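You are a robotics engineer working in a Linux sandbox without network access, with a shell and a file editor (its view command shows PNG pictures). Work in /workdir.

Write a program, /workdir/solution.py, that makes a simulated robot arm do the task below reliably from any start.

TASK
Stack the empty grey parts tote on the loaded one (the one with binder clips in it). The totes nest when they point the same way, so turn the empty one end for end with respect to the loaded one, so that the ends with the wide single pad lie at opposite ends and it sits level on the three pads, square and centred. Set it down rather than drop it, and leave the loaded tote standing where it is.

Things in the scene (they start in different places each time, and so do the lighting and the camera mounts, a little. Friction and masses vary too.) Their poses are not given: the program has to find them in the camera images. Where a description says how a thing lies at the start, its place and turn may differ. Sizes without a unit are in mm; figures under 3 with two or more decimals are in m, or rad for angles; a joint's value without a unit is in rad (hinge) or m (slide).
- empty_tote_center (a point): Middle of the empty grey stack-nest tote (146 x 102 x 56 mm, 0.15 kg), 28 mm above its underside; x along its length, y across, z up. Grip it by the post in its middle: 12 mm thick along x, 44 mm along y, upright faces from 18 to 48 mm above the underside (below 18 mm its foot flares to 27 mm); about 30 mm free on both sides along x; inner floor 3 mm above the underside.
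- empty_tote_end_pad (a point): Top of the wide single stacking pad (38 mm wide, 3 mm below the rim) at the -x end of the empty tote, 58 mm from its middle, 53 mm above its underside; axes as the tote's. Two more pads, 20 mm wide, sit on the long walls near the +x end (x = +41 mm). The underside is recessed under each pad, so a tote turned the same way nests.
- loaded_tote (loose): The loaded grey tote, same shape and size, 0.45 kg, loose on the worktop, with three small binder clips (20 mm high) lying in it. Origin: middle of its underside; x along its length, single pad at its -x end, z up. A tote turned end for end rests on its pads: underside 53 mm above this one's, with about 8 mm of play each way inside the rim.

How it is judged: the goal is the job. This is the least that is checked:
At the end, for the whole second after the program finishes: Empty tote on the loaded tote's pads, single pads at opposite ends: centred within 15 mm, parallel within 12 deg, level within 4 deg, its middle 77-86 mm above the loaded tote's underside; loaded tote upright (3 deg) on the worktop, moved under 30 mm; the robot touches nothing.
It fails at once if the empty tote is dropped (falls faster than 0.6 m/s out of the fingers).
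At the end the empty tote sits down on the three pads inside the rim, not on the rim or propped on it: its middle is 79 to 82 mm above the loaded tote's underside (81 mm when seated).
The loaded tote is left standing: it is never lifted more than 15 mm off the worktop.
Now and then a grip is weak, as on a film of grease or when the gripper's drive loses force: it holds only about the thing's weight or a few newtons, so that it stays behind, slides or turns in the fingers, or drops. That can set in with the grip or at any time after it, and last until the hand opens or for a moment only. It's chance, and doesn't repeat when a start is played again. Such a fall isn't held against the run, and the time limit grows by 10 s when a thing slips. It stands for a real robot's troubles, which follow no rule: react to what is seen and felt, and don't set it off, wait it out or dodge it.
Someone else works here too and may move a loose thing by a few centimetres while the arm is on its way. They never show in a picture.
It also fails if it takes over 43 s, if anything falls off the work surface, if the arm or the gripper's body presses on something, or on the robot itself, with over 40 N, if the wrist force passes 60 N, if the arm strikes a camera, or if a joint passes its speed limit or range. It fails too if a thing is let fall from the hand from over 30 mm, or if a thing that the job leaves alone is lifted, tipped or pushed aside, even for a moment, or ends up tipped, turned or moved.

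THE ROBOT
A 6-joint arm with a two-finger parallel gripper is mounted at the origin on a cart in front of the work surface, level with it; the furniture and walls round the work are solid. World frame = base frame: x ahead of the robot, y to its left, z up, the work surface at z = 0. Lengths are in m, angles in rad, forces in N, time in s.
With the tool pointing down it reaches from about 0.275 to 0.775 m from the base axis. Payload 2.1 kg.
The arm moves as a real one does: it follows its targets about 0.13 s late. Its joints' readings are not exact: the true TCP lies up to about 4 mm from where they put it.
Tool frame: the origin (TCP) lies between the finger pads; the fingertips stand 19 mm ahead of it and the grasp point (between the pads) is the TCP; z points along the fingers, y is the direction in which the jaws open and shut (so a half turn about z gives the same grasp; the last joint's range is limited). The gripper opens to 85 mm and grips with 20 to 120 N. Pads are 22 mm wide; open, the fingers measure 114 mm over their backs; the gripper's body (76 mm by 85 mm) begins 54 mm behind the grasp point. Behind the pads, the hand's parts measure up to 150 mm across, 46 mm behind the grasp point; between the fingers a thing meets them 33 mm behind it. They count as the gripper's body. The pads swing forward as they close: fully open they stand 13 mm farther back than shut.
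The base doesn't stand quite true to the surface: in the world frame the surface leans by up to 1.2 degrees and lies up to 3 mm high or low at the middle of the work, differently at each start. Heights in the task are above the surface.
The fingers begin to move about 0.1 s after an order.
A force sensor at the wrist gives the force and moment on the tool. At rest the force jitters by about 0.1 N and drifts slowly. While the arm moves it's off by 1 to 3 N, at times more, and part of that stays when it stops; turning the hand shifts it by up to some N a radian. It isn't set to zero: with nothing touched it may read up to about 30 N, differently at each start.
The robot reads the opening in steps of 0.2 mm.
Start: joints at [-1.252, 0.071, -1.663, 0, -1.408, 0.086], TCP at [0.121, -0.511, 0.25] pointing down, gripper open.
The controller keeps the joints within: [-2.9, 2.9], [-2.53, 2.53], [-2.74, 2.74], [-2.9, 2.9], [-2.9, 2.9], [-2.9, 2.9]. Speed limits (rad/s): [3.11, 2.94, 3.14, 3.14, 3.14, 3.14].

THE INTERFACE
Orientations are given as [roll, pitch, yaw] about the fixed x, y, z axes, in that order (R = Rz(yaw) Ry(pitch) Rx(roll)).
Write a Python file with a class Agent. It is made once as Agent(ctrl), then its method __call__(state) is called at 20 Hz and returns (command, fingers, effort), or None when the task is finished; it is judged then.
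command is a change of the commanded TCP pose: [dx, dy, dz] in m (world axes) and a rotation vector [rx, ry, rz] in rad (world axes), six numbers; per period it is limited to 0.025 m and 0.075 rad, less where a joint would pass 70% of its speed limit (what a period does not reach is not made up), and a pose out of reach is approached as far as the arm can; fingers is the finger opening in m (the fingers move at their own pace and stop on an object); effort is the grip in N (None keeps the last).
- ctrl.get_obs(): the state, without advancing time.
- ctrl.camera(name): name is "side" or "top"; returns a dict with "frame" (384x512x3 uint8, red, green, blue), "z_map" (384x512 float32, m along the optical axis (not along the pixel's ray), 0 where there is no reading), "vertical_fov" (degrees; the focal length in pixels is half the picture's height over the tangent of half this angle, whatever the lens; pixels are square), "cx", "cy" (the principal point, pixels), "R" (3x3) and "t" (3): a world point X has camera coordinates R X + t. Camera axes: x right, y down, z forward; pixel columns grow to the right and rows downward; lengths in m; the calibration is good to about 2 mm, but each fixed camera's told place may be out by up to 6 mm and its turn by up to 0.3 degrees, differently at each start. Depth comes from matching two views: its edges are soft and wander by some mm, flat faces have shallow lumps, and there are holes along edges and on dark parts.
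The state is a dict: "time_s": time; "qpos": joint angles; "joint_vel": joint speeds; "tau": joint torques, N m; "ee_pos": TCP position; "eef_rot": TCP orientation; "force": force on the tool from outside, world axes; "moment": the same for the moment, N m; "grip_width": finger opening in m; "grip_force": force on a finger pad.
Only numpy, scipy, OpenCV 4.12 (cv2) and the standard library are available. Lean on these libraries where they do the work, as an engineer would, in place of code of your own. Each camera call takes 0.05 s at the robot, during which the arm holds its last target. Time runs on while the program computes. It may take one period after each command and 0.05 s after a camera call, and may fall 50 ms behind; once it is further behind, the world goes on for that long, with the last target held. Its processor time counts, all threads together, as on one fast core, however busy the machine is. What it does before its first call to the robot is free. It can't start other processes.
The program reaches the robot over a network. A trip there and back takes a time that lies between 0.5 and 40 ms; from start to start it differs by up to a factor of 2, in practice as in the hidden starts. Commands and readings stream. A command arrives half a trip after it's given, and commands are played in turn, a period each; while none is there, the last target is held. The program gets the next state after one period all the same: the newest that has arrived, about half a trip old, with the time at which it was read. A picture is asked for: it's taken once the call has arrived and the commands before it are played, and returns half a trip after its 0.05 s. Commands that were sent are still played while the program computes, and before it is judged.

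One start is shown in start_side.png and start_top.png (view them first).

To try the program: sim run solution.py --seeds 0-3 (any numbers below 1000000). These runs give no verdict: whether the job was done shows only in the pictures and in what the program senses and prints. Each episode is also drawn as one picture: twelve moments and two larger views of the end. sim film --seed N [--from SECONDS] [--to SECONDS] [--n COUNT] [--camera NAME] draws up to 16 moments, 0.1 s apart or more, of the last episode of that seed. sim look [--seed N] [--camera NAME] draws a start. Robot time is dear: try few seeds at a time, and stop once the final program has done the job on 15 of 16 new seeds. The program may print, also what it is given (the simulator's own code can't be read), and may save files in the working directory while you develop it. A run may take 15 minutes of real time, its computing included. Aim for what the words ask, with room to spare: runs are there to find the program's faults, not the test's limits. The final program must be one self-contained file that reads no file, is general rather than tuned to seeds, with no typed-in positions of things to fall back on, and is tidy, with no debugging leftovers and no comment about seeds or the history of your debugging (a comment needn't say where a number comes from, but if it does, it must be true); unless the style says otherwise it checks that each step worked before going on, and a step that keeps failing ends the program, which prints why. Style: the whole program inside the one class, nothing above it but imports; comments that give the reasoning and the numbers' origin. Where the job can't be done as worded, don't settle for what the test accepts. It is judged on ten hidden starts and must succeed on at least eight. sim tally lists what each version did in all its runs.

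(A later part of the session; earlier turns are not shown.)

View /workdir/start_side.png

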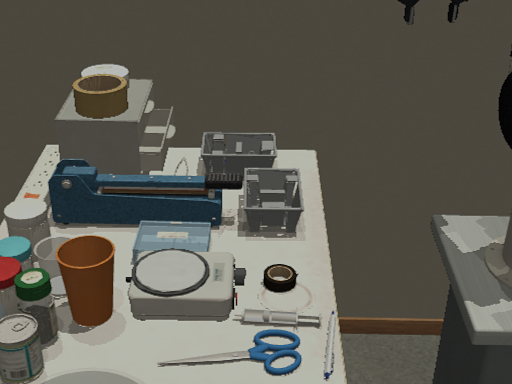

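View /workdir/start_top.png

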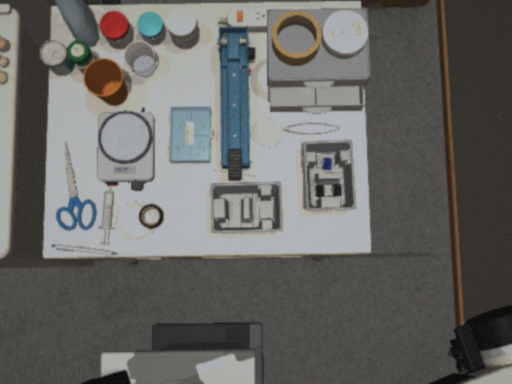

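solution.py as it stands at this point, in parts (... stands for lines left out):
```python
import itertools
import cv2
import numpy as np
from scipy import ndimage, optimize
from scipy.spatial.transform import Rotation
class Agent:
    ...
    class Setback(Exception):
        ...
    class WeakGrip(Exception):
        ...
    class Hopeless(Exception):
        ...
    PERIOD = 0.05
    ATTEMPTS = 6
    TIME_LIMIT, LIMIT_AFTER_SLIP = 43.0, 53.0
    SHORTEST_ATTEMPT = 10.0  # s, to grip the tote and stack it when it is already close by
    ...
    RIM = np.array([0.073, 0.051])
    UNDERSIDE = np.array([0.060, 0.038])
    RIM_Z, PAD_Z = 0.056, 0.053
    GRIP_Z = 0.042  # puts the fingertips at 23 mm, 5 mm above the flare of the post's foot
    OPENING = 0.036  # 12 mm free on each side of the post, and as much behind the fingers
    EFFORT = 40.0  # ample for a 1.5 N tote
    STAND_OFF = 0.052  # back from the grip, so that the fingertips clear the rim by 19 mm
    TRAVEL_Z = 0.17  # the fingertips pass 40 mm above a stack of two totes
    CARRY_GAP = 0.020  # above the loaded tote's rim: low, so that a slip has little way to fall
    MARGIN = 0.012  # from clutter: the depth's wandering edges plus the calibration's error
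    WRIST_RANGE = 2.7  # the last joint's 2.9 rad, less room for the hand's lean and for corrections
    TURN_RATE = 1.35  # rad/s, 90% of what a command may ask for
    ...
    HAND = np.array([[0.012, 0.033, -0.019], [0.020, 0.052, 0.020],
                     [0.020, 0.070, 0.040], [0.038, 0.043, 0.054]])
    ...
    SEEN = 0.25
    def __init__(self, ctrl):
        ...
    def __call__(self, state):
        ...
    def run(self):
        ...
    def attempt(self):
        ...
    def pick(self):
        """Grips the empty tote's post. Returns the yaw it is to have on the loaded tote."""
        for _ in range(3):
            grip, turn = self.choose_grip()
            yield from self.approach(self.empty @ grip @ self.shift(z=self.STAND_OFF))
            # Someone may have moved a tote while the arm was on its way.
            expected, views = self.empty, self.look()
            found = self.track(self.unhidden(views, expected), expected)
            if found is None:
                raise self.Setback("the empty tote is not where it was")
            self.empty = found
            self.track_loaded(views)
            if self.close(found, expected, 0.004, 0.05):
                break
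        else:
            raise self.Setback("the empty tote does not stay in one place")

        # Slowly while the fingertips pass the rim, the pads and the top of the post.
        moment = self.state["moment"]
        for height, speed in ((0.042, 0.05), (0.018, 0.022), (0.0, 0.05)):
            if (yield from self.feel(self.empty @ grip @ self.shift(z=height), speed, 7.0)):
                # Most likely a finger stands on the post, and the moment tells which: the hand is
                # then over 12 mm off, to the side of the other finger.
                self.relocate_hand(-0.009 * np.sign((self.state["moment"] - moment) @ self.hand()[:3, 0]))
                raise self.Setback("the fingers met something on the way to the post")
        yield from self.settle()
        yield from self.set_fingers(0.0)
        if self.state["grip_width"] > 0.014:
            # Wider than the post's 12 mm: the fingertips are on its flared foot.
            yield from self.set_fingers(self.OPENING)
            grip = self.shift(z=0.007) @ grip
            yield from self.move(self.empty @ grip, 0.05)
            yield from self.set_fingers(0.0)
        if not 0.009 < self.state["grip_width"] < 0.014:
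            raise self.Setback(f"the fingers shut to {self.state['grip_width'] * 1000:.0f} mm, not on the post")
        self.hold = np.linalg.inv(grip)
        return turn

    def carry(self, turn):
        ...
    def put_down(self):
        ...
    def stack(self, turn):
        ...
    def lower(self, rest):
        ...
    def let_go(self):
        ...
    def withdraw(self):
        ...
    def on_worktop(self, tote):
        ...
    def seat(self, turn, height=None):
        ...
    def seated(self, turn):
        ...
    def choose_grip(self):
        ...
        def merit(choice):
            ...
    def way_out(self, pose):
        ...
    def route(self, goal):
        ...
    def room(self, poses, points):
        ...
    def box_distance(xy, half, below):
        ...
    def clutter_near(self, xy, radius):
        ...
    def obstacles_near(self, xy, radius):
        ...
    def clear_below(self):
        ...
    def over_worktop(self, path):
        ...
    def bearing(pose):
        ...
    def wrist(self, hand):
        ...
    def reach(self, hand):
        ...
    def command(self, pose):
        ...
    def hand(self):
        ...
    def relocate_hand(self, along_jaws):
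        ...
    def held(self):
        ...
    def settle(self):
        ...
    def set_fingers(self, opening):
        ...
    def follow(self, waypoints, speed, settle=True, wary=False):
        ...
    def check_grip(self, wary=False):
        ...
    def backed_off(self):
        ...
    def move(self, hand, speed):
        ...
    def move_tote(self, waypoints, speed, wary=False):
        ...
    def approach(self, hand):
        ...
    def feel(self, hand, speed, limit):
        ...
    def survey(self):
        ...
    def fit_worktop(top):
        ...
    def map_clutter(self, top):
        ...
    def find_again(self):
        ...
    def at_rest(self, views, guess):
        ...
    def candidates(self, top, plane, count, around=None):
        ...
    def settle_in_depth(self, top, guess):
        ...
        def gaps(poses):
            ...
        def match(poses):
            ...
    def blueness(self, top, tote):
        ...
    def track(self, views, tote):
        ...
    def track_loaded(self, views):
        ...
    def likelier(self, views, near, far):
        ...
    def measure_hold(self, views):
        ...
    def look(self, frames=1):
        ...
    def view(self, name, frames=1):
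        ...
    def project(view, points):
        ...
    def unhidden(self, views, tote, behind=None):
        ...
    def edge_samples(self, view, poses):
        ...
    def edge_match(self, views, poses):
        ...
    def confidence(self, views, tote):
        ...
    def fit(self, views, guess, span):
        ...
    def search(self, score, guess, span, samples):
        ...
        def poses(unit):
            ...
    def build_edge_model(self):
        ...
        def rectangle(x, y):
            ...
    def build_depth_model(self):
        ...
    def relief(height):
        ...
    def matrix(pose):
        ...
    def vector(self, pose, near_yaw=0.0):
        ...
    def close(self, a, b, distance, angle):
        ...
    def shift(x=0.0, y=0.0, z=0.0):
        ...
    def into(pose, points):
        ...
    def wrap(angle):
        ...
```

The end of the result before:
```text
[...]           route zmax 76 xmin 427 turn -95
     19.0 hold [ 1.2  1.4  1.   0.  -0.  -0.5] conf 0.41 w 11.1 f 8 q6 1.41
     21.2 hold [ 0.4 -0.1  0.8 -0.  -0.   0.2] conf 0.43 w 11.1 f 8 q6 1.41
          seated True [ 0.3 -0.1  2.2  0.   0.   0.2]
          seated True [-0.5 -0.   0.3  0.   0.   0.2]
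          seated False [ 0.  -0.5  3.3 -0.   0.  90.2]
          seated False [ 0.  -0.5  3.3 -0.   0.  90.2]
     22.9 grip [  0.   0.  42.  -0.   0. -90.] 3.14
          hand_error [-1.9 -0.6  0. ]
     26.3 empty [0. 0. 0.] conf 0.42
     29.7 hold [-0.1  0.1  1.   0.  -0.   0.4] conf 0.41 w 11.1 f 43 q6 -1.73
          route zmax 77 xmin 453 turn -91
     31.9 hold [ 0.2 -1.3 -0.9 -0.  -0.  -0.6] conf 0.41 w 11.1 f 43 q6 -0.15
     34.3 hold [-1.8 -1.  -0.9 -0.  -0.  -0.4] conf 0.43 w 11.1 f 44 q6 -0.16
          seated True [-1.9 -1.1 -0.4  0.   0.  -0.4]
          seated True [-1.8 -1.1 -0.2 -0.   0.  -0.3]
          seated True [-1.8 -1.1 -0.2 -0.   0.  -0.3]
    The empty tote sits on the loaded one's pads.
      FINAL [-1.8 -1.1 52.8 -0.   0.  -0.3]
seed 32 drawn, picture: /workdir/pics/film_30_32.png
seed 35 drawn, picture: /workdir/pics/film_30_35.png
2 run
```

```bash
cd /workdir; sed -i 's/((0.042, 0.05), (0.018, 0.022), (0.0, 0.05))/((0.042, 0.05), (0.018, 0.016), (0.0, 0.05))/; s/speed, 7.0)):/speed, 6.0)):/' solution.py; sed -n 1,470p solution.py; awk 'length>120{print FILENAME": "FNR}' solution.py
```

```text
import itertools

import cv2
import numpy as np
from scipy import ndimage, optimize
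from scipy.spatial.transform import Rotation


class Agent:
    """Stacks the empty tote, turned end for end, on the loaded one.

    The top camera's depth finds the totes and maps the clutter. The edges of rim, pads and post in
    both colour pictures then fix a tote's pose to about a millimetre. The cameras' and the arm's
    errors together exceed the 8 mm of play, so the held tote is lined up with the loaded one as
    both appear in the same pictures, where those errors cancel.

    Poses are 4x4 matrices, or vectors [x, y, z, tilt about x, tilt about y, yaw] for interpolating.
    A tote's frame is at the middle of its underside. The hand's frame is the tool's, turned so that
    z points back up the fingers; y is still the jaws' direction.
    """

    class Setback(Exception):
        """A step did not work; the job is taken up again from a fresh look."""

    class WeakGrip(Exception):
        """The grip is giving way while there is clear worktop below the tote."""

    class Hopeless(Exception):
        """The job cannot go on."""

    PERIOD = 0.05
    ATTEMPTS = 6
    TIME_LIMIT, LIMIT_AFTER_SLIP = 43.0, 53.0
    SHORTEST_ATTEMPT = 10.0  # s, to grip the tote and stack it when it is already close by

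    # The tote, from the task's description; the underside is the rim less its 5 mm width and the play.
    RIM = np.array([0.073, 0.051])
    UNDERSIDE = np.array([0.060, 0.038])
    RIM_Z, PAD_Z = 0.056, 0.053

    GRIP_Z = 0.042  # puts the fingertips at 23 mm, 5 mm above the flare of the post's foot
    OPENING = 0.036  # 12 mm free on each side of the post, and as much behind the fingers
    EFFORT = 40.0  # ample for a 1.5 N tote
    STAND_OFF = 0.052  # back from the grip, so that the fingertips clear the rim by 19 mm
    TRAVEL_Z = 0.17  # the fingertips pass 40 mm above a stack of two totes
    CARRY_GAP = 0.020  # above the loaded tote's rim: low, so that a slip has little way to fall
    MARGIN = 0.012  # from clutter: the depth's wandering edges plus the calibration's error
    WRIST_RANGE = 2.7  # the last joint's 2.9 rad, less room for the hand's lean and for corrections
    TURN_RATE = 1.35  # rad/s, 90% of what a command may ask for

    # The hand as boxes that reach back up the arm: half size in x and y, and where each begins
    # behind the grasp point. Fingers, their links (two steps, for the 36 mm opening) and body.
    HAND = np.array([[0.012, 0.033, -0.019], [0.020, 0.052, 0.020],
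                     [0.020, 0.070, 0.040], [0.038, 0.043, 0.054]])

    # Edge match (see edge_match): a tote in plain view gives about 0.55, chance about 0.15.
    SEEN = 0.25

    def __init__(self, ctrl):
        cv2.setNumThreads(1)
        self.ctrl = ctrl
        self.rng = np.random.default_rng(0)
        self.build_edge_model()
        self.build_depth_model()
        self.camera_shift = {"top": np.zeros(3), "side": np.zeros(3)}
        self.depth_bias = 0.0
        self.hand_error = np.zeros(3)  # from where the joints put the hand to where the cameras see it
        self.time_limit = self.TIME_LIMIT
        self.fingers = self.OPENING
        self.state = self.target = self.home = None
        self.empty = self.loaded = self.clutter = None
        self.hold = None  # the tote's pose in the hand's frame, while it is held
        self.job = self.run()

    def __call__(self, state):
        self.state = state
        try:
            return next(self.job, None)
        except self.Hopeless as why:
            print(f"Giving up: {why}.")
            return None

    # ------------------------------------------------------------------ the job

    def run(self):
        self.target = np.r_[self.state["ee_pos"], 0.0, 0.0, self.state["eef_rot"][2]]
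        self.home = self.target.copy()
        self.survey()
        lost = False
        for _ in range(self.ATTEMPTS):
            try:
                if lost:
                    yield from self.withdraw()
                    self.find_again()
                    lost = False
                if not self.seated(np.pi):
                    yield from self.attempt()
                if self.seated(np.pi):
                    print("The empty tote sits on the loaded one's pads.")
                    return
            except self.Setback as why:
                print(f"{self.state['time_s']:.1f} s: {why}; looking again.")
                lost = True
        raise self.Hopeless(f"the tote is not stacked after {self.ATTEMPTS} attempts")

    def attempt(self):
        if self.state["time_s"] > self.time_limit - self.SHORTEST_ATTEMPT:
            raise self.Hopeless("the tote is not seen seated, and there is no time for another attempt")
        turn = yield from self.pick()
        try:
            yield from self.carry(turn)
        except self.WeakGrip:
            print(f"{self.state['time_s']:.1f} s: the grip is giving way; putting the tote down to grip it anew.")
            self.time_limit = self.LIMIT_AFTER_SLIP
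            yield from self.put_down()
        else:
            yield from self.stack(turn)

    def pick(self):
        """Grips the empty tote's post. Returns the yaw it is to have on the loaded tote."""
        for _ in range(3):
            grip, turn = self.choose_grip()
            yield from self.approach(self.empty @ grip @ self.shift(z=self.STAND_OFF))
            # Someone may have moved a tote while the arm was on its way.
            expected, views = self.empty, self.look()
            found = self.track(self.unhidden(views, expected), expected)
            if found is None:
                raise self.Setback("the empty tote is not where it was")
            self.empty = found
            self.track_loaded(views)
            if self.close(found, expected, 0.004, 0.05):
                break
        else:
            raise self.Setback("the empty tote does not stay in one place")

        # Slowly while the fingertips pass the rim, the pads and the top of the post.
        moment = self.state["moment"]
        for height, speed in ((0.042, 0.05), (0.018, 0.016), (0.0, 0.05)):
            if (yield from self.feel(self.empty @ grip @ self.shift(z=height), speed, 6.0)):
                # Most likely a finger stands on the post, and the moment tells which: the hand is
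                # then over 12 mm off, to the side of the other finger.
                self.relocate_hand(-0.009 * np.sign((self.state["moment"] - moment) @ self.hand()[:3, 0]))
                raise self.Setback("the fingers met something on the way to the post")
        yield from self.settle()
        yield from self.set_fingers(0.0)
        if self.state["grip_width"] > 0.014:
            # Wider than the post's 12 mm: the fingertips are on its flared foot.
            yield from self.set_fingers(self.OPENING)
            grip = self.shift(z=0.007) @ grip
            yield from self.move(self.empty @ grip, 0.05)
            yield from self.set_fingers(0.0)
        if not 0.009 < self.state["grip_width"] < 0.014:
            raise self.Setback(f"the fingers shut to {self.state['grip_width'] * 1000:.0f} mm, not on the post")
        self.hold = np.linalg.inv(grip)
        return turn

    def carry(self, turn):
        """Takes the gripped tote out from the clutter and to just above the loaded one."""
        start = self.vector(self.held())
        height = self.loaded[2, 3] + self.RIM_Z + self.CARRY_GAP
        level = self.vector(self.loaded)[3:5]
        if self.close(self.held(), self.on_worktop(self.held()), 0.008, 0.1):
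            # The sealer's handle can overhang the rim by 30 mm, some 17 mm above it, so the
            # tote is first only eased off the worktop and drawn out sideways.
            eased = start + [0, 0, 0.006, 0, 0, 0]
            free = self.way_out(eased)
            yield from self.move_tote([eased, free], 0.08, wary=True)
            raised = np.r_[free[:2], height, level, free[5]]
            yield from self.move_tote([raised], 0.15, wary=True)
        else:
            # Tilted or on top of the other tote: its lowest edge has to clear before it is levelled.
            droop = self.UNDERSIDE @ np.abs(self.held()[2, :2])
            free = np.r_[start[:2], max(height + droop, start[2] + 0.012), start[3:]]
            raised = np.r_[free[:3], level, free[5]]
            yield from self.move_tote([free, raised], 0.10)

        views = self.look()
        slide = self.measure_hold(views)
        self.track_loaded(views)
        if (slide[2] < -0.006 or abs(slide[3]) > 0.12) and self.clear_below():
            raise self.WeakGrip
        yield from self.move_tote(self.route(self.seat(turn, self.RIM_Z + self.CARRY_GAP)), 0.25, wary=True)

    def put_down(self):
        """Lowers the tote, however it now hangs in the fingers, straight onto the worktop."""
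        yield from self.settle()
        self.measure_hold(self.look())
        rest = self.on_worktop(self.held())
        yield from self.lower(rest)
        yield from self.let_go()
        self.empty = rest

    def stack(self, turn):
        """Lines the held tote up with the loaded one, sets it down and checks the result."""
        for _ in range(4):
            views = self.look()
            self.measure_hold(views)
            self.track_loaded(views)
            above = self.seat(turn, self.RIM_Z + self.CARRY_GAP)
            if not self.close(self.empty, above, 0.012, 0.08):
                yield from self.move_tote(self.route(above), 0.15)
                continue
            yield from self.lower(self.seat(turn))
            views = self.look()
            self.measure_hold(views)
            self.track_loaded(views)
            if self.seated(turn):
                break
            yield from self.move_tote([self.vector(self.shift(z=self.CARRY_GAP) @ self.held())], 0.10)
        else:
            yield from self.lower(self.seat(turn))
        yield from self.let_go()
        views = self.look()
        found = self.at_rest(self.unhidden(views, self.empty), self.empty)
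        if found is not None:
            self.empty = found
            self.track_loaded(views)
        if found is None or not self.seated(turn):
            raise self.Setback("the tote is not seen seated after letting go")

    def lower(self, rest):
        """Sets the held tote down at the pose `rest`, the last few millimetres by feel."""
        hand = rest @ np.linalg.inv(self.hold)
        gap = self.held()[2, 3] - rest[2, 3]
        if gap > 0.008:
            yield from self.move_tote([self.vector(self.shift(z=z) @ rest) for z in (gap, 0.008)], 0.06)
        # At 10 mm/s the arm's lag presses with about 12 N. A weak grip may give way before
        # anything is felt, so the descent ends in any case 5 mm below the expected contact.
        yield from self.feel(self.shift(z=-0.005) @ hand, 0.010, 3.5)
        yield from self.settle()

    def let_go(self):
        self.hold = None
        yield from self.set_fingers(self.OPENING - 0.004)
        yield from self.move(self.matrix(self.target) @ self.shift(z=self.STAND_OFF + 0.01), 0.12)
        self.fingers = self.OPENING

    def withdraw(self):
        """Takes the empty hand back to where it started, out of both cameras' way."""
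        yield from self.settle()
        if self.hold is not None and self.state["grip_width"] > 0.006:
            # Still holding the tote: it goes down onto whatever is below before the hand opens.
            drop = self.held()[2, 3] - self.loaded[2, 3] + 0.005
            yield from self.feel(self.shift(z=-drop) @ self.matrix(self.target), 0.02, 4.0)
        if self.fingers < self.OPENING and self.state["grip_width"] > 0.006:
            yield from self.set_fingers(self.OPENING)
        self.hold = None
        back = self.vector(self.matrix(self.target) @ self.shift(z=0.04), self.target[5])
        up = np.r_[back[:2], max(back[2], self.TRAVEL_Z), back[3:]]
        yield from self.follow([back, up], 0.25, settle=False)
        self.fingers = self.OPENING
        # Swinging the first joint alone is quickest: the wrist keeps its angle.
        yaw = up[5] + self.bearing(self.home) - self.bearing(up)
        yield from self.follow([np.r_[self.home[:5], yaw]], 0.4)

    def on_worktop(self, tote):
        """The pose straight below, on the plane that the loaded tote stands on."""
        x, y, _, _, _, yaw = self.vector(np.linalg.inv(self.loaded) @ tote)
        return self.loaded @ self.matrix([x, y, 0, 0, 0, yaw])

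    def seat(self, turn, height=None):
        """The pose on the loaded tote: on its pads end for end, else across its rim."""
        if height is None:
            height = self.PAD_Z if turn == np.pi else self.RIM_Z
        return self.loaded @ self.matrix([0, 0, height, 0, 0, turn])

    def seated(self, turn):
        """Within 5 mm and 3 degrees the underside is inside the 8 mm of play, clear of the rim."""
        error = self.vector(np.linalg.inv(self.seat(turn)) @ self.empty)
        return bool(np.all(np.abs(error) < [0.005, 0.005, 0.004, 0.05, 0.04, 0.05]))

    # ------------------------------------------------------------------ planning

    def choose_grip(self):
        """The hand's pose in the empty tote's frame, and the yaw to give it on the loaded tote.

        The post's flat faces let the hand shift along it and lean about the jaws' axis, which it
        does only to keep clear of clutter. If neither half turn of the hand leaves the wrist enough
        range, the tote is first laid across the loaded one, to be gripped anew from there.
        """
        near = self.clutter_near(self.empty[:2, 3], 0.16)

        def merit(choice):
            along, rise, lean = choice
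            hand = self.empty @ self.matrix([0, along, self.GRIP_Z + rise, lean, 0, np.pi / 2])
            local = self.into(hand, near)
            room = min(self.box_distance(local[:, :2], box[:2], box[2] - local[:, 2]).min(initial=1.0)
                       for box in self.HAND)
            return (min(room, self.MARGIN) - 0.15 * abs(along) - 0.4 * rise
                    - 0.006 * np.arccos(min(hand[2, 2], 1.0)))

        along, rise, lean = max(itertools.product((0, -0.008, 0.008), (0, 0.006), np.linspace(-0.45, 0.45, 7)),
                                key=merit)
        # Leaning dips a corner of the 22 mm wide pads.
        rise += 0.006 * abs(lean)
        grips = [self.matrix([0, along, self.GRIP_Z + rise, lean, 0, yaw]) for yaw in (np.pi / 2, -np.pi / 2)]
        for turns in ((np.pi,), (np.pi / 2, -np.pi / 2)):
            options = []
            for grip, turn in itertools.product(grips, turns):
                first, last = self.wrist(self.empty @ grip), self.wrist(self.seat(turn) @ grip)
                now = self.state["qpos"][5]
                if max(abs(first), abs(last)) < self.WRIST_RANGE:
                    options.append((abs(last - first) + 0.3 * abs(first - now), grip, turn))
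            if options:
                return min(options, key=lambda option: option[0])[1:]
        raise self.Hopeless("no grip keeps the wrist within its range")

    def way_out(self, pose):
        """The nearest place at this height from which the tote can rise clear of everything."""
        near = self.obstacles_near(pose[:2], 0.17)
        steps = np.arange(-0.056, 0.057, 0.007)
        offsets = np.array([[x, y, 0, 0, 0, 0] for x in steps for y in steps])
        # Only what is taller than the rim can hang over it; nothing else may be passed through.
        low = near[near[:, 2] < self.RIM_Z + 0.01]
        at_start, passed = self.room(pose[None], low)[0], self.room(pose + offsets / 2, low)
        room = np.minimum(self.room(pose + offsets, near), self.MARGIN)
        merit = room - 0.1 * np.linalg.norm(offsets, axis=1) + np.minimum(passed - min(at_start, 0.004), 0)
        return pose + offsets[np.argmax(merit)]

    def route(self, goal):
        """Waypoints for the held tote: as low, straight and smooth as the clutter allows."""
        start = self.vector(self.held())
        goal = self.vector(goal)
        hand = self.matrix(goal) @ np.linalg.inv(self.hold)
        goal[5] = start[5] + self.reach(hand)[5] - self.target[5]
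        near = self.clutter_near((start[:2] + goal[:2]) / 2, np.linalg.norm(goal[:2] - start[:2]) / 2 + 0.16)
        near = near[near[:, 2] > min(start[2], goal[2]) - self.MARGIN]
        s = np.linspace(0, 1, 33)
        # Close to the two ends, no more room can be asked for than they have themselves.
        first, last = self.room(np.array([start, goal]), near) - 0.001
        possible = np.minimum(first + 0.03 * s, last + 0.03 * (1 - s))
        inward = -goal[:2] / np.linalg.norm(goal[:2])
        # In order of preference: bow towards the robot, and turn late or early on the way.
        for bow, (begin, end) in itertools.product(np.arange(0, 0.11, 0.015),
                                                   ((0, 1), (0.4, 1), (0, 0.5), (0.7, 1), (0, 0.25))):
            path = start + s[:, None] * (goal - start)
            path[:, :2] += bow * np.sin(np.pi * s)[:, None] * inward
            path[:, 5] = np.interp(s, [begin, end], [start[5], goal[5]])
            # The grip is a few mm off along the post, which a half turn doubles.
            needed = np.minimum(self.MARGIN + 0.003 * (1 - np.cos(path[:, 5] - start[5])), possible)
            if self.over_worktop(path[:, :2]) and np.all(self.room(path, near) >= needed):
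                return path
        # No way round, so over the top of whatever the tote would sweep.
        path = start + s[:, None] * (goal - start)
        while self.room(path, near).min() < self.MARGIN:
            path[:, 2] += 0.005
        return np.vstack([path, goal])

    def room(self, poses, points):
        """For each pose vector of the level tote, its least distance from the points' columns."""
        offset = points[None] - poses[:, None, :3]
        cos, sin = np.cos(poses[:, 5:]), np.sin(poses[:, 5:])
        local = np.stack([cos * offset[..., 0] + sin * offset[..., 1],
                          cos * offset[..., 1] - sin * offset[..., 0]], axis=-1)
        taper = np.clip(offset[..., 2:] / self.RIM_Z, 0, 1)
        half = self.UNDERSIDE + taper * (self.RIM - self.UNDERSIDE)
        return self.box_distance(local, half, -offset[..., 2]).min(axis=1, initial=1.0)

    @staticmethod
    def box_distance(xy, half, below):
        """Signed distance from a box that is open upwards, for points `below` its bottom."""
        excess = np.concatenate([np.abs(xy) - half, below[..., None]], axis=-1)
        return np.linalg.norm(np.maximum(excess, 0), axis=-1) + np.minimum(excess.max(axis=-1), 0)

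    def clutter_near(self, xy, radius):
        return self.clutter[np.linalg.norm(self.clutter[:, :2] - xy, axis=1) < radius]

    def obstacles_near(self, xy, radius):
        return np.vstack([self.clutter_near(xy, radius), (self.loaded[:3] @ self.edge_points).T])

    def clear_below(self):
        """True if the held tote could go straight down onto the worktop."""
        rest = self.vector(self.on_worktop(self.held()))
        barely_lifted = self.held()[2, 3] - rest[2] < 0.010
        return barely_lifted or self.room(rest[None], self.obstacles_near(rest[:2], 0.11))[0] > 0.005

    def over_worktop(self, path):
        """True if the tote's middle keeps 35 mm inside the edge, so that a slip lands on the worktop."""
        return all(cv2.pointPolygonTest(self.worktop, (float(x), float(y)), True) > 0.035 for x, y in path[::4])

    @staticmethod
    def bearing(pose):
        """The first joint's angle. The start pose shows the tool 45 mm to the right of the arm's plane."""
        return np.arctan2(pose[1], pose[0]) + np.arcsin(0.045 / np.hypot(pose[0], pose[1]))

    def wrist(self, hand):
        """The last joint's angle: with the tool down, the first joint's less the tool's yaw."""
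        pose = self.vector(hand)
        return self.wrap(self.bearing(pose) - pose[5])

    def reach(self, hand):
        """The hand's pose as a vector, with the yaw that the wrist gets to within its range."""
        pose = self.vector(hand)
        pose[5] = self.bearing(pose) - self.wrist(hand)
        return pose

    # ------------------------------------------------------------------ motion

    def command(self, pose):
        turn = Rotation.from_matrix(self.matrix(pose)[:3, :3] @ self.matrix(self.target)[:3, :3].T)
        step = np.r_[pose[:3] - self.target[:3], turn.as_rotvec()]
        self.target = np.array(pose)
        return step, self.fingers, self.EFFORT

    def hand(self):
        """The hand's pose as the joints read it."""
        pose = np.eye(4)
        pose[:3, :3] = Rotation.from_euler("xyz", self.state["eef_rot"]).as_matrix() @ np.diag([1, -1, -1])
        pose[:3, 3] = self.state["ee_pos"] + self.hand_error
        return pose

    def relocate_hand(self, along_jaws):
        """Takes in that the hand is this much farther along its y than was thought."""
        shift = along_jaws * self.hand()[:3, 1]
        self.hand_error += shift
        self.target[:3] += shift

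    def held(self):
        return self.matrix(self.target) @ self.hold

    def settle(self):
        """Waits for the arm to catch up. If it stops short, its target did too, so that is adopted."""
        for count in range(16):
            yield self.command(self.target)
            if count >= 3 and np.abs(self.state["joint_vel"]).max() < 0.02:
                break
        actual = self.vector(self.hand(), self.target[5])
        if np.linalg.norm(actual[:3] - self.target[:3]) > 0.005 or abs(actual[5] - self.target[5]) > 0.02:
            self.target = actual

    def set_fingers(self, opening):
        """The fingers start 0.1 s after the order and then move at some 140 mm/s."""
        self.fingers = opening
        for count in range(20):
            width = self.state["grip_width"]
            yield self.command(self.target)
            if count >= 6 and abs(self.state["grip_width"] - width) < 0.0003:
                break

    def follow(self, waypoints, speed, settle=True, wary=False):
        """Moves the hand through pose vectors, with 0.25 s ramps of speed."""
        path = np.vstack([self.target, *waypoints])
        legs = np.diff(path, axis=0)
        durations = np.maximum(np.linalg.norm(legs[:, :3], axis=1) / speed,
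                               np.linalg.norm(legs[:, 3:], axis=1) / self.TURN_RATE)
        times = np.r_[0, np.cumsum(durations + 1e-6)]
        ticks = self.PERIOD * np.arange(-3, times[-1] / self.PERIOD + 5)
        poses = np.column_stack([np.interp(ticks, times, column) for column in path.T])
        force = self.state["force"]
        for pose in ndimage.uniform_filter1d(poses, 5, axis=0, mode="nearest")[2:-2]:
            yield self.command(pose)
            self.check_grip(wary)
            # Moving and turning upset the force reading by some N; a sudden 20 N is a collision.
            force = 0.95 * force + 0.05 * self.state["force"]
            if np.linalg.norm(self.state["force"] - force) > 20.0:
                yield self.command(self.backed_off())
                raise self.Setback("the hand bumped into something")
        if settle:
            yield from self.settle()
            self.check_grip(wary)

    def check_grip(self, wary=False):
        """A grip that gives way shows as a fall in the pads' force, a lost tote as shut fingers."""
        if self.hold is None:
            return
        if self.state["grip_width"] < 0.006:
            self.time_limit = self.LIMIT_AFTER_SLIP
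            raise self.Setback("the tote slipped out of the fingers")
        if wary and self.state["grip_force"] < self.EFFORT / 2 and self.clear_below():
            raise self.WeakGrip
```

```bash
cd /workdir; python3 - <<'E'
s=open('solution.py').read()
s=s.replace('''"""Takes the empty hand back to where it started, out of both cameras' way."""''','''"""Frees the hand and takes it back to where it started, out of both cameras' way."""''')
s=s.replace('''        else:
            yield from self.lower(self.seat(turn))
''','''        else:
            # It won't line up in this grip: it is set down all the same, for the check below to judge.
            yield from self.lower(self.seat(turn))
''')
s=s.replace('''"""The hand's pose as the joints read it."""''','''"""The hand's pose as the joints read it, corrected by what the cameras have shown."""''')
open('solution.py','w').write(s)
E
sim run solution.py --seeds 100-107
```

```text
seed 100: ran (15.65 s, 1.51 s of it while the program computed)
  peaks (forces smoothed over 0.04 s; joint_speed as a share of its limit): {'wrist_N': 10.59, 'joint_speed': 0.35}
  printed:
    The empty tote sits on the loaded one's pads.
seed 101: ran (16.44 s, 1.43 s of it while the program computed)
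  peaks (forces smoothed over 0.04 s; joint_speed as a share of its limit): {'wrist_N': 11.12, 'joint_speed': 0.4}
  printed:
    The empty tote sits on the loaded one's pads.
seed 102: ran (18.61 s, 1.68 s of it while the program computed)
  peaks (forces smoothed over 0.04 s; joint_speed as a share of its limit): {'wrist_N': 10.17, 'joint_speed': 0.41}; upsets: ['empty_tote was moved 26 mm at 2.0 s']
  printed:
    The empty tote sits on the loaded one's pads.
seed 103: ran (16.87 s, 1.7 s of it while the program computed)
  peaks (forces smoothed over 0.04 s; joint_speed as a share of its limit): {'wrist_N': 10.38, 'joint_speed': 0.47}; upsets: ['empty_tote was moved 18 mm at 2.1 s']
  printed:
    The empty tote sits on the loaded one's pads.
seed 104: ran (15.8 s, 1.46 s of it while the program computed)
  peaks (forces smoothed over 0.04 s; joint_speed as a share of its limit): {'wrist_N': 11.82, 'joint_speed': 0.39}
  printed:
    The empty tote sits on the loaded one's pads.
seed 105: ran (18.27 s, 1.75 s of it while the program computed)
  peaks (forces smoothed over 0.04 s; joint_speed as a share of its limit): {'wrist_N': 11.15, 'joint_speed': 0.38}; upsets: ['empty_tote was moved 29 mm at 2.3 s']
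  printed:
    The empty tote sits on the loaded one's pads.
seed 106: ran (15.72 s, 1.48 s of it while the program computed)
  peaks (forces smoothed over 0.04 s; joint_speed as a share of its limit): {'wrist_N': 9.77, 'joint_speed': 0.47}
  printed:
    The empty tote sits on the loaded one's pads.
seed 107: ran (16.36 s, 1.45 s of it while the program computed)
  peaks (forces smoothed over 0.04 s; joint_speed as a share of its limit): {'wrist_N': 12.56, 'joint_speed': 0.53}
  printed:
    The empty tote sits on the loaded one's pads.
seed 100 drawn, picture: /workdir/pics/film_38_100.png
seed 101 drawn, picture: /workdir/pics/film_38_101.png
seed 102 drawn, picture: /workdir/pics/film_38_102.png
seed 103 drawn, picture: /workdir/pics/film_38_103.png
seed 104 drawn, picture: /workdir/pics/film_38_104.png
seed 105 drawn, picture: /workdir/pics/film_38_105.png
seed 106 drawn, picture: /workdir/pics/film_38_106.png
seed 107 drawn, picture: /workdir/pics/film_38_107.png
8 run
```

```bash
cd /workdir; sim run solution.py --seeds 108-115; cat > mont.py <<'E'
import cv2,glob,numpy as np,sys
ims=[]
for s in range(int(sys.argv[1]),int(sys.argv[2])+1):
    f=sorted(glob.glob(f'pics/film_*_{s}.png'))[-1]; im=cv2.imread(f)
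    a=cv2.resize(im[0:225,0:300],(600,450),interpolation=2)[90:370,60:410]; b=im[675:,600:][90:370,60:410]
    t=im[675:,:600][130:330,230:460]; t=cv2.resize(t,(322,280),interpolation=2)
    x=np.hstack([a,b,t]); x=cv2.convertScaleAbs(x,alpha=1.15); cv2.putText(x,str(s),(5,20),0,.7,(0,0,255),2); ims.append(x)
cv2.imwrite(sys.argv[3],np.vstack([np.hstack(ims[i:i+2]) for i in range(0,len(ims),2)]))
E
python3 mont.py 100 107 a.png; python3 mont.py 108 115 b.png
```

View /workdir/a.png

View /workdir/b.png

```text
seed 108: ran (25.2 s, 2.03 s of it while the program computed)
  peaks (forces smoothed over 0.04 s; joint_speed as a share of its limit): {'wrist_N': 20.01, 'joint_speed': 0.34}; upsets: ['empty_tote was moved 27 mm at 2.2 s']
  printed:
    8.2 s: the grip is giving way; putting the tote down to grip it anew.
    The empty tote sits on the loaded one's pads.
seed 109: ran (16.27 s, 1.48 s of it while the program computed)
  peaks (forces smoothed over 0.04 s; joint_speed as a share of its limit): {'wrist_N': 13.07, 'joint_speed': 0.39}
  printed:
    The empty tote sits on the loaded one's pads.
seed 110: ran (16.88 s, 1.6 s of it while the program computed)
  peaks (forces smoothed over 0.04 s; joint_speed as a share of its limit): {'wrist_N': 11.81, 'joint_speed': 0.4}
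  printed:
    The empty tote sits on the loaded one's pads.
seed 111: ran (16.42 s, 1.55 s of it while the program computed)
  peaks (forces smoothed over 0.04 s; joint_speed as a share of its limit): {'wrist_N': 11.78, 'joint_speed': 0.33}
  printed:
    The empty tote sits on the loaded one's pads.
seed 112: ran (17.02 s, 1.53 s of it while the program computed)
  peaks (forces smoothed over 0.04 s; joint_speed as a share of its limit): {'wrist_N': 10.67, 'joint_speed': 0.51}
  printed:
    The empty tote sits on the loaded one's pads.
seed 113: ran (15.72 s, 1.66 s of it while the program computed)
  peaks (forces smoothed over 0.04 s; joint_speed as a share of its limit): {'wrist_N': 10.67, 'joint_speed': 0.27}
  printed:
    The empty tote sits on the loaded one's pads.
seed 114: ran (16.12 s, 1.39 s of it while the program computed)
  peaks (forces smoothed over 0.04 s; joint_speed as a share of its limit): {'wrist_N': 14.3, 'joint_speed': 0.38}
  printed:
    The empty tote sits on the loaded one's pads.
seed 115: ran (28.93 s, 2.52 s of it while the program computed)
  peaks (forces smoothed over 0.04 s; joint_speed as a share of its limit): {'wrist_N': 13.24, 'joint_speed': 0.49}
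  printed:
    The empty tote sits on the loaded one's pads.
seed 108 drawn, picture: /workdir/pics/film_46_108.png
seed 109 drawn, picture: /workdir/pics/film_46_109.png
seed 110 drawn, picture: /workdir/pics/film_46_110.png
seed 111 drawn, picture: /workdir/pics/film_46_111.png
seed 112 drawn, picture: /workdir/pics/film_46_112.png
seed 113 drawn, picture: /workdir/pics/film_46_113.png
seed 114 drawn, picture: /workdir/pics/film_46_114.png
seed 115 drawn, picture: /workdir/pics/film_46_115.png
8 run
```

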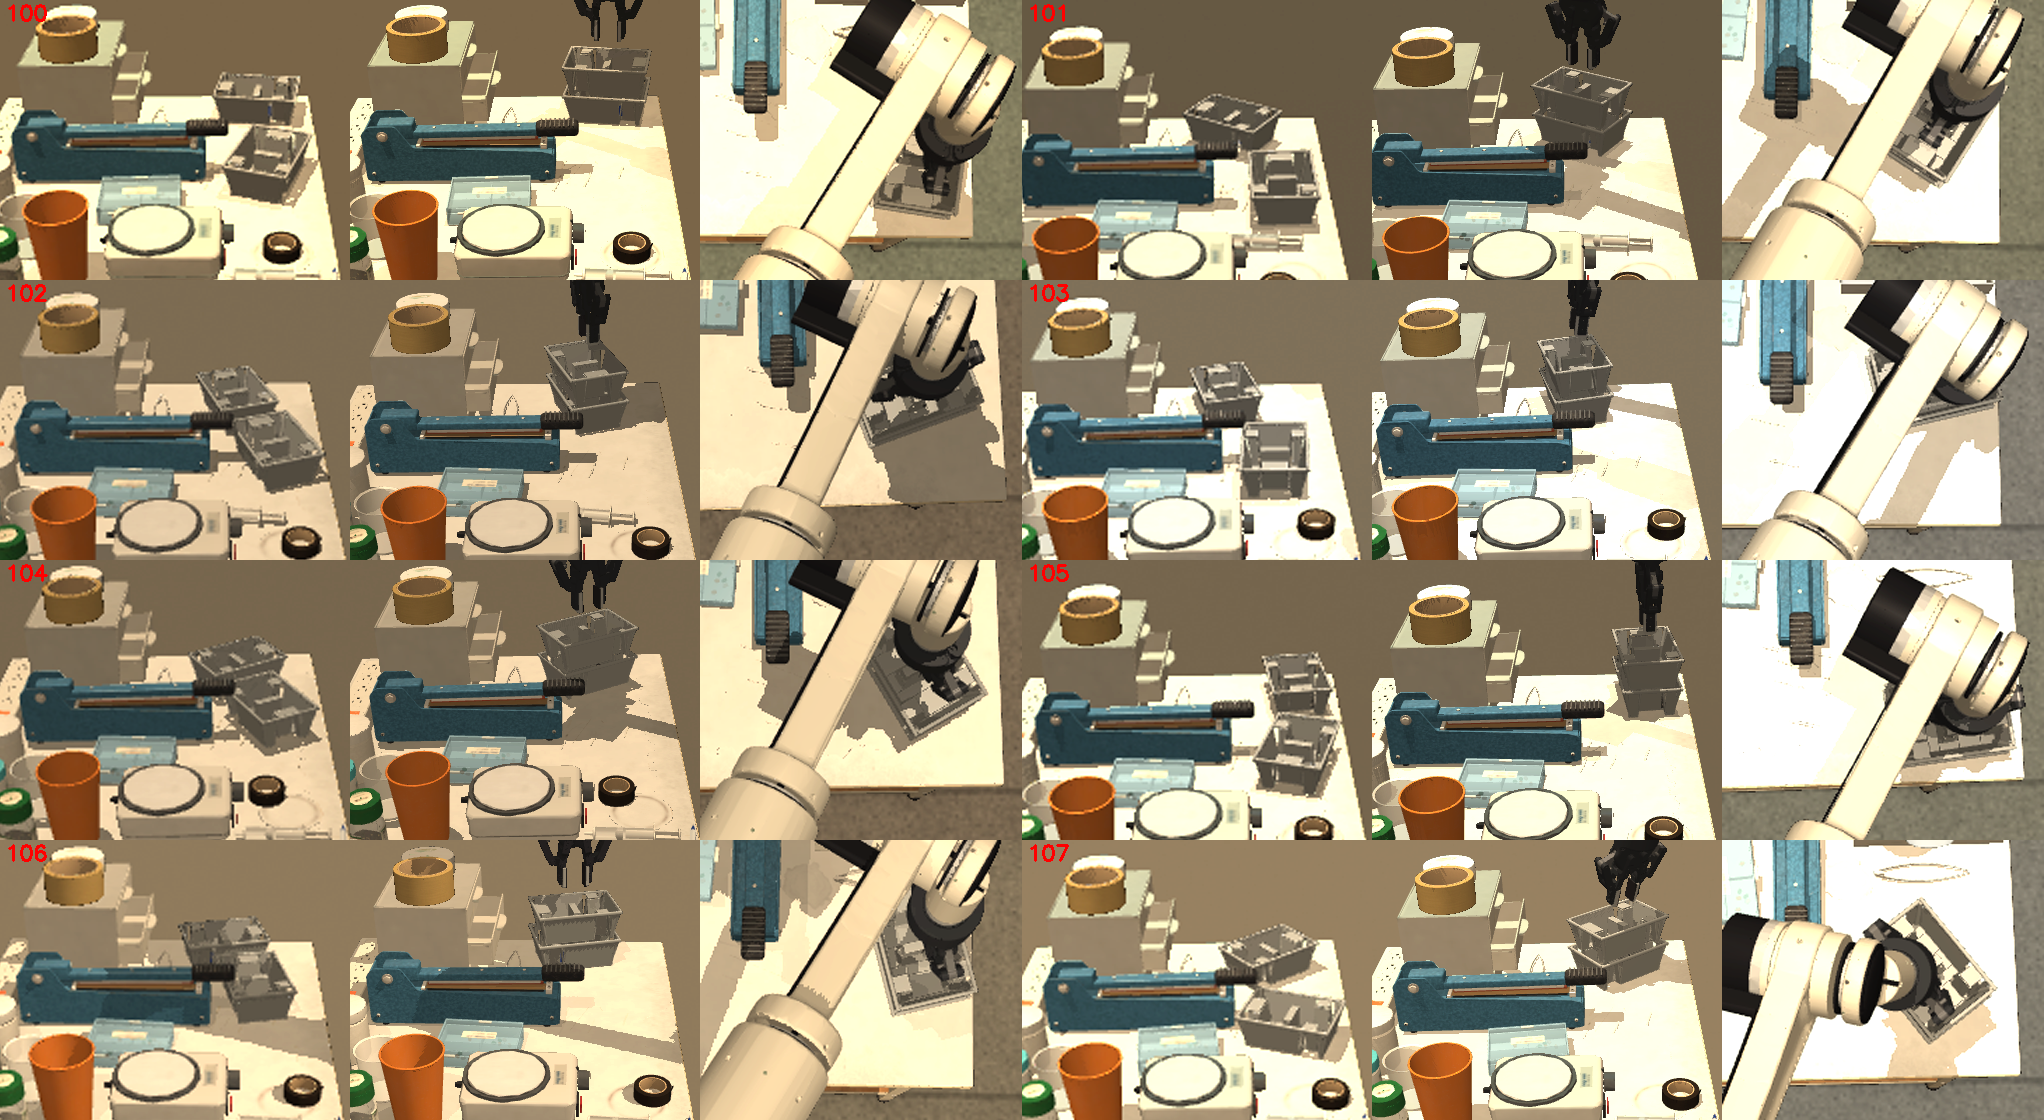

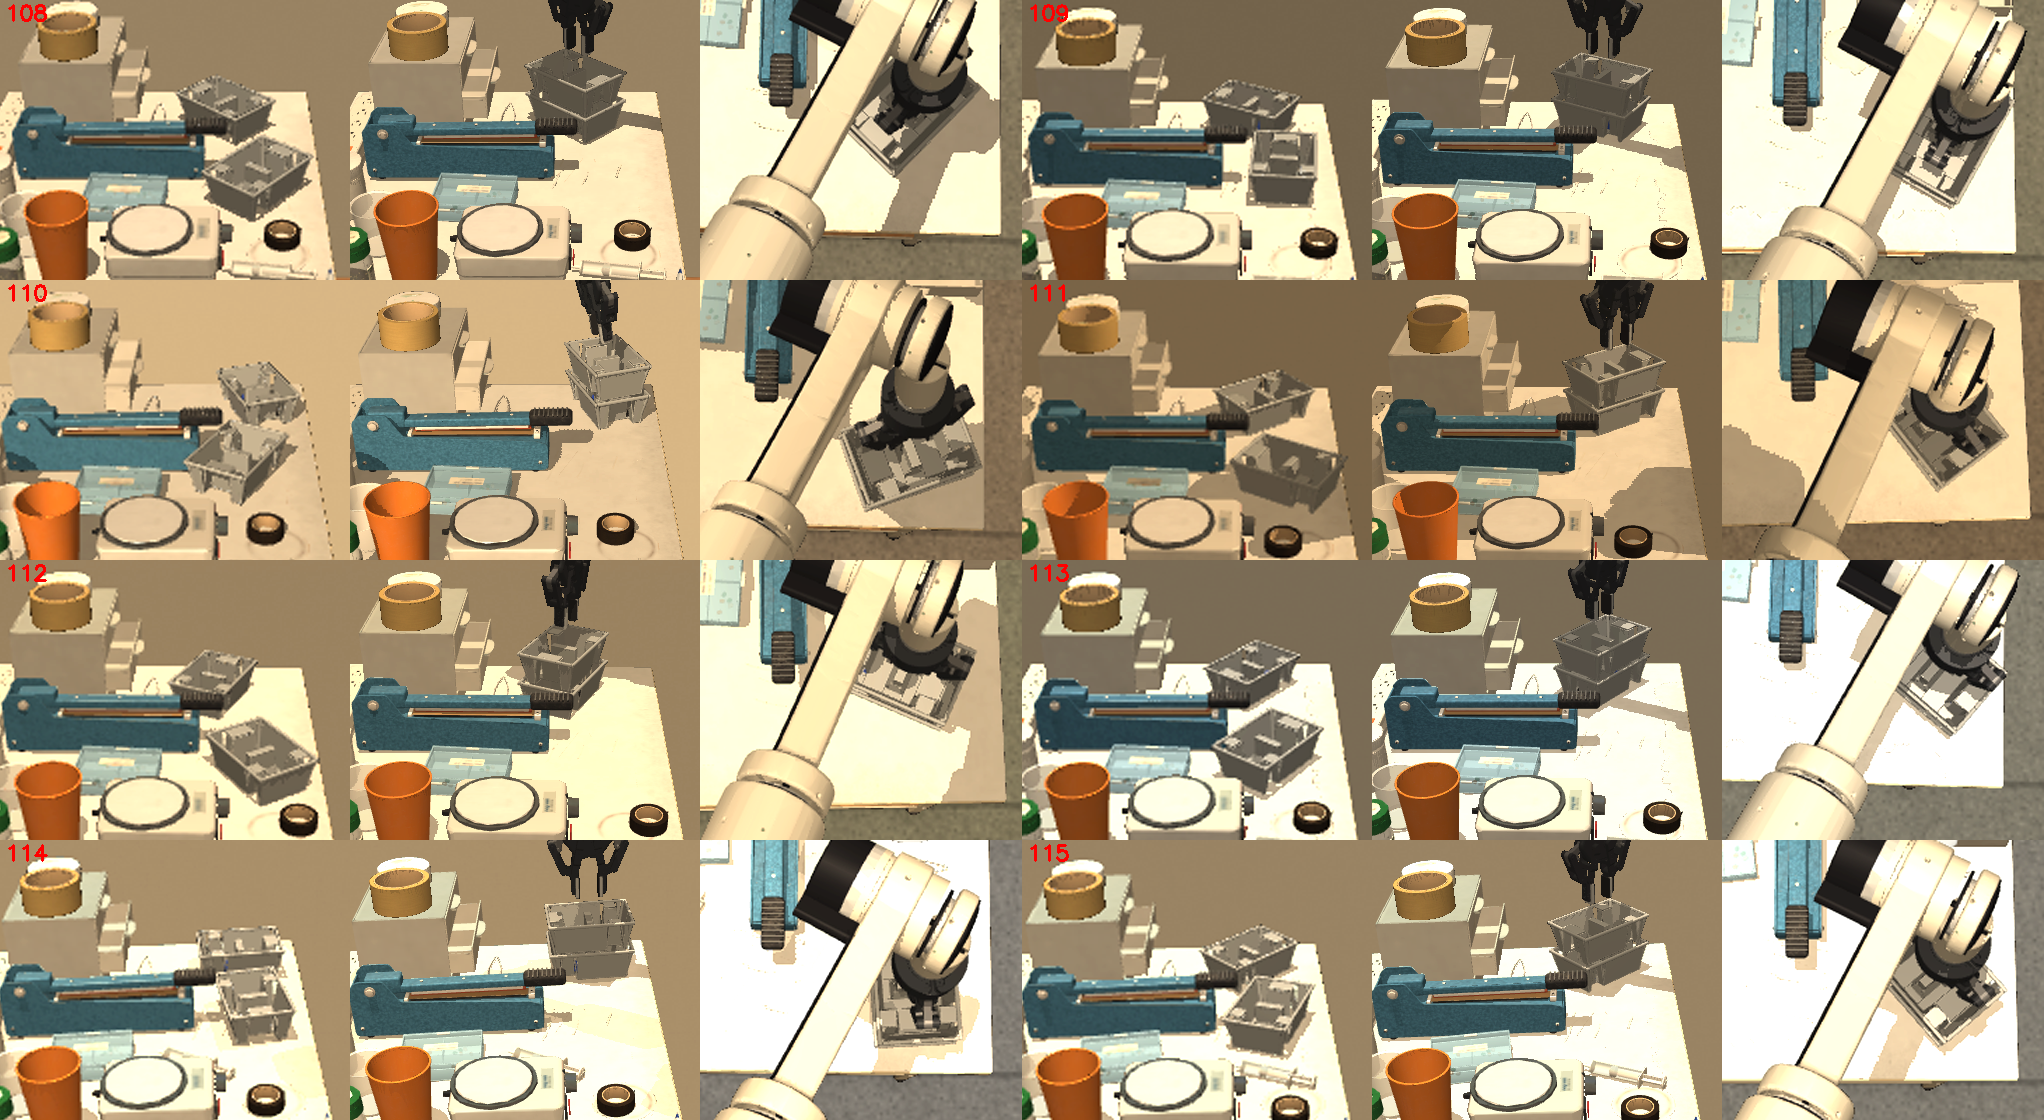

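```bash
cd /workdir; sim tally | tail -30; python3 -c "
import cv2,numpy as np
cv2.imwrite('a.png',np.vstack([cv2.imread(f'pics/film_46_{s}.png')[:675] for s in (108,115)]))"; grep -n -i -E "seed|open\(|pickle" solution.py; sed -n 470,800p solution.py | grep -n -E '#|"""' | head -70
```

View /workdir/a.png

```text
version 1, cap.py: 6 runs, on seeds 0-5; peak wrist force 0 N, highest fall 0 mm, largest shift of a thing to be left alone 0 mm
version 2, probe.py: 3 runs, on seeds 1-3; peak wrist force 66 N, highest fall 0 mm, largest shift of a thing to be left alone 0 mm
version 3, dev.py: 15 runs, on seeds 1-3,11-12,14,17,20-21,23,25,27,31,33; peak wrist force 15 N, highest fall 0 mm, largest shift of a thing to be left alone 1 mm
version 4, stage.py: 4 runs, on seeds 10,15,19,24; peak wrist force 13 N, highest fall 1 mm, largest shift of a thing to be left alone 1 mm
version 5, stage2.py: 2 runs, on seeds 32,35; peak wrist force 39 N, highest fall 0 mm, largest shift of a thing to be left alone 0 mm
version 6, solution.py as it stands: 16 runs, on seeds 100-115; peak wrist force 20 N, highest fall 0 mm, largest shift of a thing to be left alone 0 mm
791:            maxiter=50, tol=0.002, polish=False, vectorized=True, updating="deferred", seed=self.rng)
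5:        """The target drawn back to where the arm is, as far as one command can."""
13:        """Moves the held tote through pose vectors less than a half turn apart."""
19:        """Brings the empty hand to a pose over a tote, from above unless it is there already."""
29:        """Moves the hand in a line until something pushes up with `limit` N. True if it did."""
41:    # ------------------------------------------------------------------ finding the totes
44:        """The first look: worktop, totes, clutter, and the two cameras brought into agreement."""
53:        # The worktop is within 3 mm of z = 0 at the work, which is better than the depth can tell.
62:        # The side camera's error shows as a shift of both totes across its line of sight. Along x
63:        # both cameras measure equally well, so there they meet half way.
80:        """The plane z = a x + b y + c, fitted to ever closer points so that the clutter drops out."""
91:        """Keeps the worktop's outline and the points of everything on it but the totes."""
92:        # Soft edges make a tall thing look slimmer than it is. Each point of a slope is moved,
93:        # along its ray, to the top or the foot of that slope, whichever is nearer.
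103:        keep = height > 0.014  # above the depth's lumps
110:        """After a setback the empty tote may lie anywhere near, also tilted or on the loaded one."""
120:                # The edges place a tote best, but the depth tells its two ends apart better.
128:        """The pose of a tote that lies loose: level on the worktop or the other tote, unless clearly not."""
136:        """Level poses at which the height map best matches a tote's relief."""
143:        # A little noise keeps the normalised match defined over blank regions.
152:            # Two totes side by side are 100 mm apart; a fallen one may overlap the other.
158:        """Gives a level guess its height and tilt, by laying the tote's inside onto the depth.
161:        """
176:        """How far the bluest of a tote's inside stands out from its grey: one of the clips is blue."""
184:        """Finds a resting tote again, allowing for a shove of a few centimetres. None if it isn't seen."""
189:        """Follows the loaded tote if it has been moved.
192:        """
198:        """A wide search has more chances of a false match, so it must be clearly better than a narrow one."""
204:        """Sees how the tote lies in the hand. Returns its shift from where it was thought to be.
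208:        """
222:    # ------------------------------------------------------------------ pictures and edge matching
228:        """A picture with its projection, world points and softly saturated log-brightness gradient."""
240:        # Holes lie along edges and on dark parts; to be safe they count as the nearer thing.
249:        # In the logarithm an edge is as strong in shadow as in light.
263:        """The views with the arm, and the tote at the pose `behind`, blanked out."""
275:        """For each pose and model edge point: the step in brightness across it, and if it is in view."""
284:        # A tote seen nearly edge-on would pile all its edges onto any one strong line, so a view
285:        # flatter than the side camera's (sine 0.45) counts for less.
288:        # Upward faces are mostly brighter than the walls, but the background may be light or dark.
289:        # What chance would give is taken off.
298:        """The mean match of the edge points in view; too few of them (under a quarter) count against it."""
303:        # A match is some 5 mm and 0.08 rad wide; scatter enough samples to land in it.
308:        """The best-scoring pose within ±span of the guess, in its own frame, turning about the post."""
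325:    # ------------------------------------------------------------------ the tote's model
328:        """Points along the tote's edges, in mm. Sizes that the task doesn't give were measured in pictures.
331:        """
```

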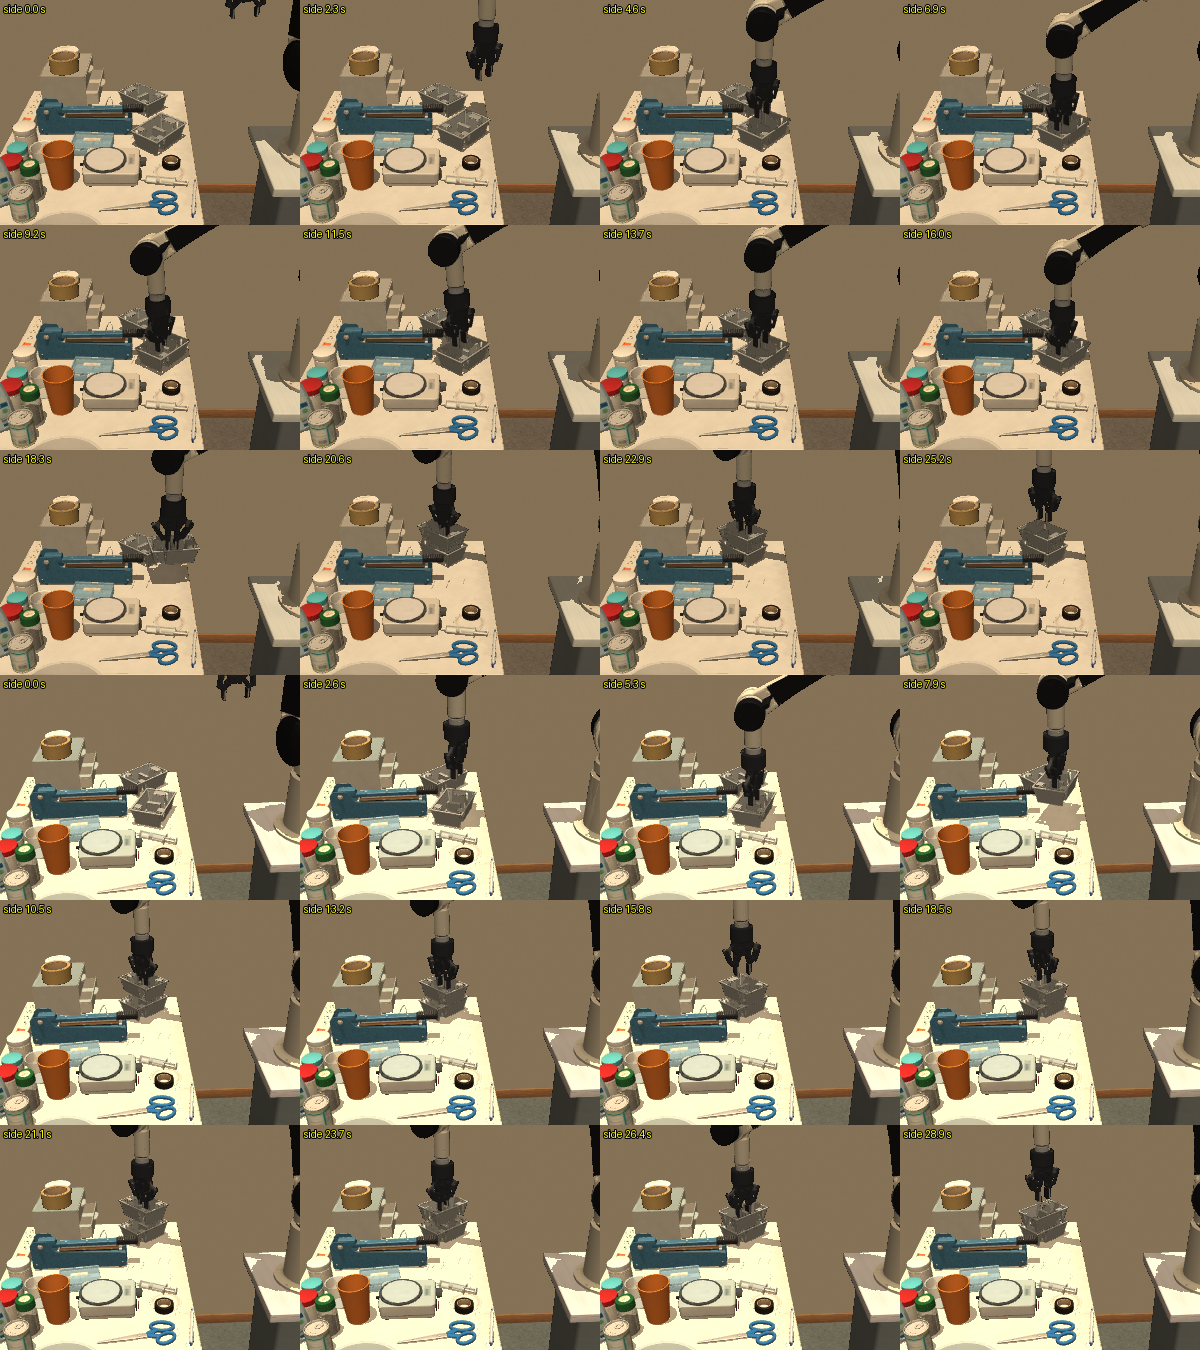

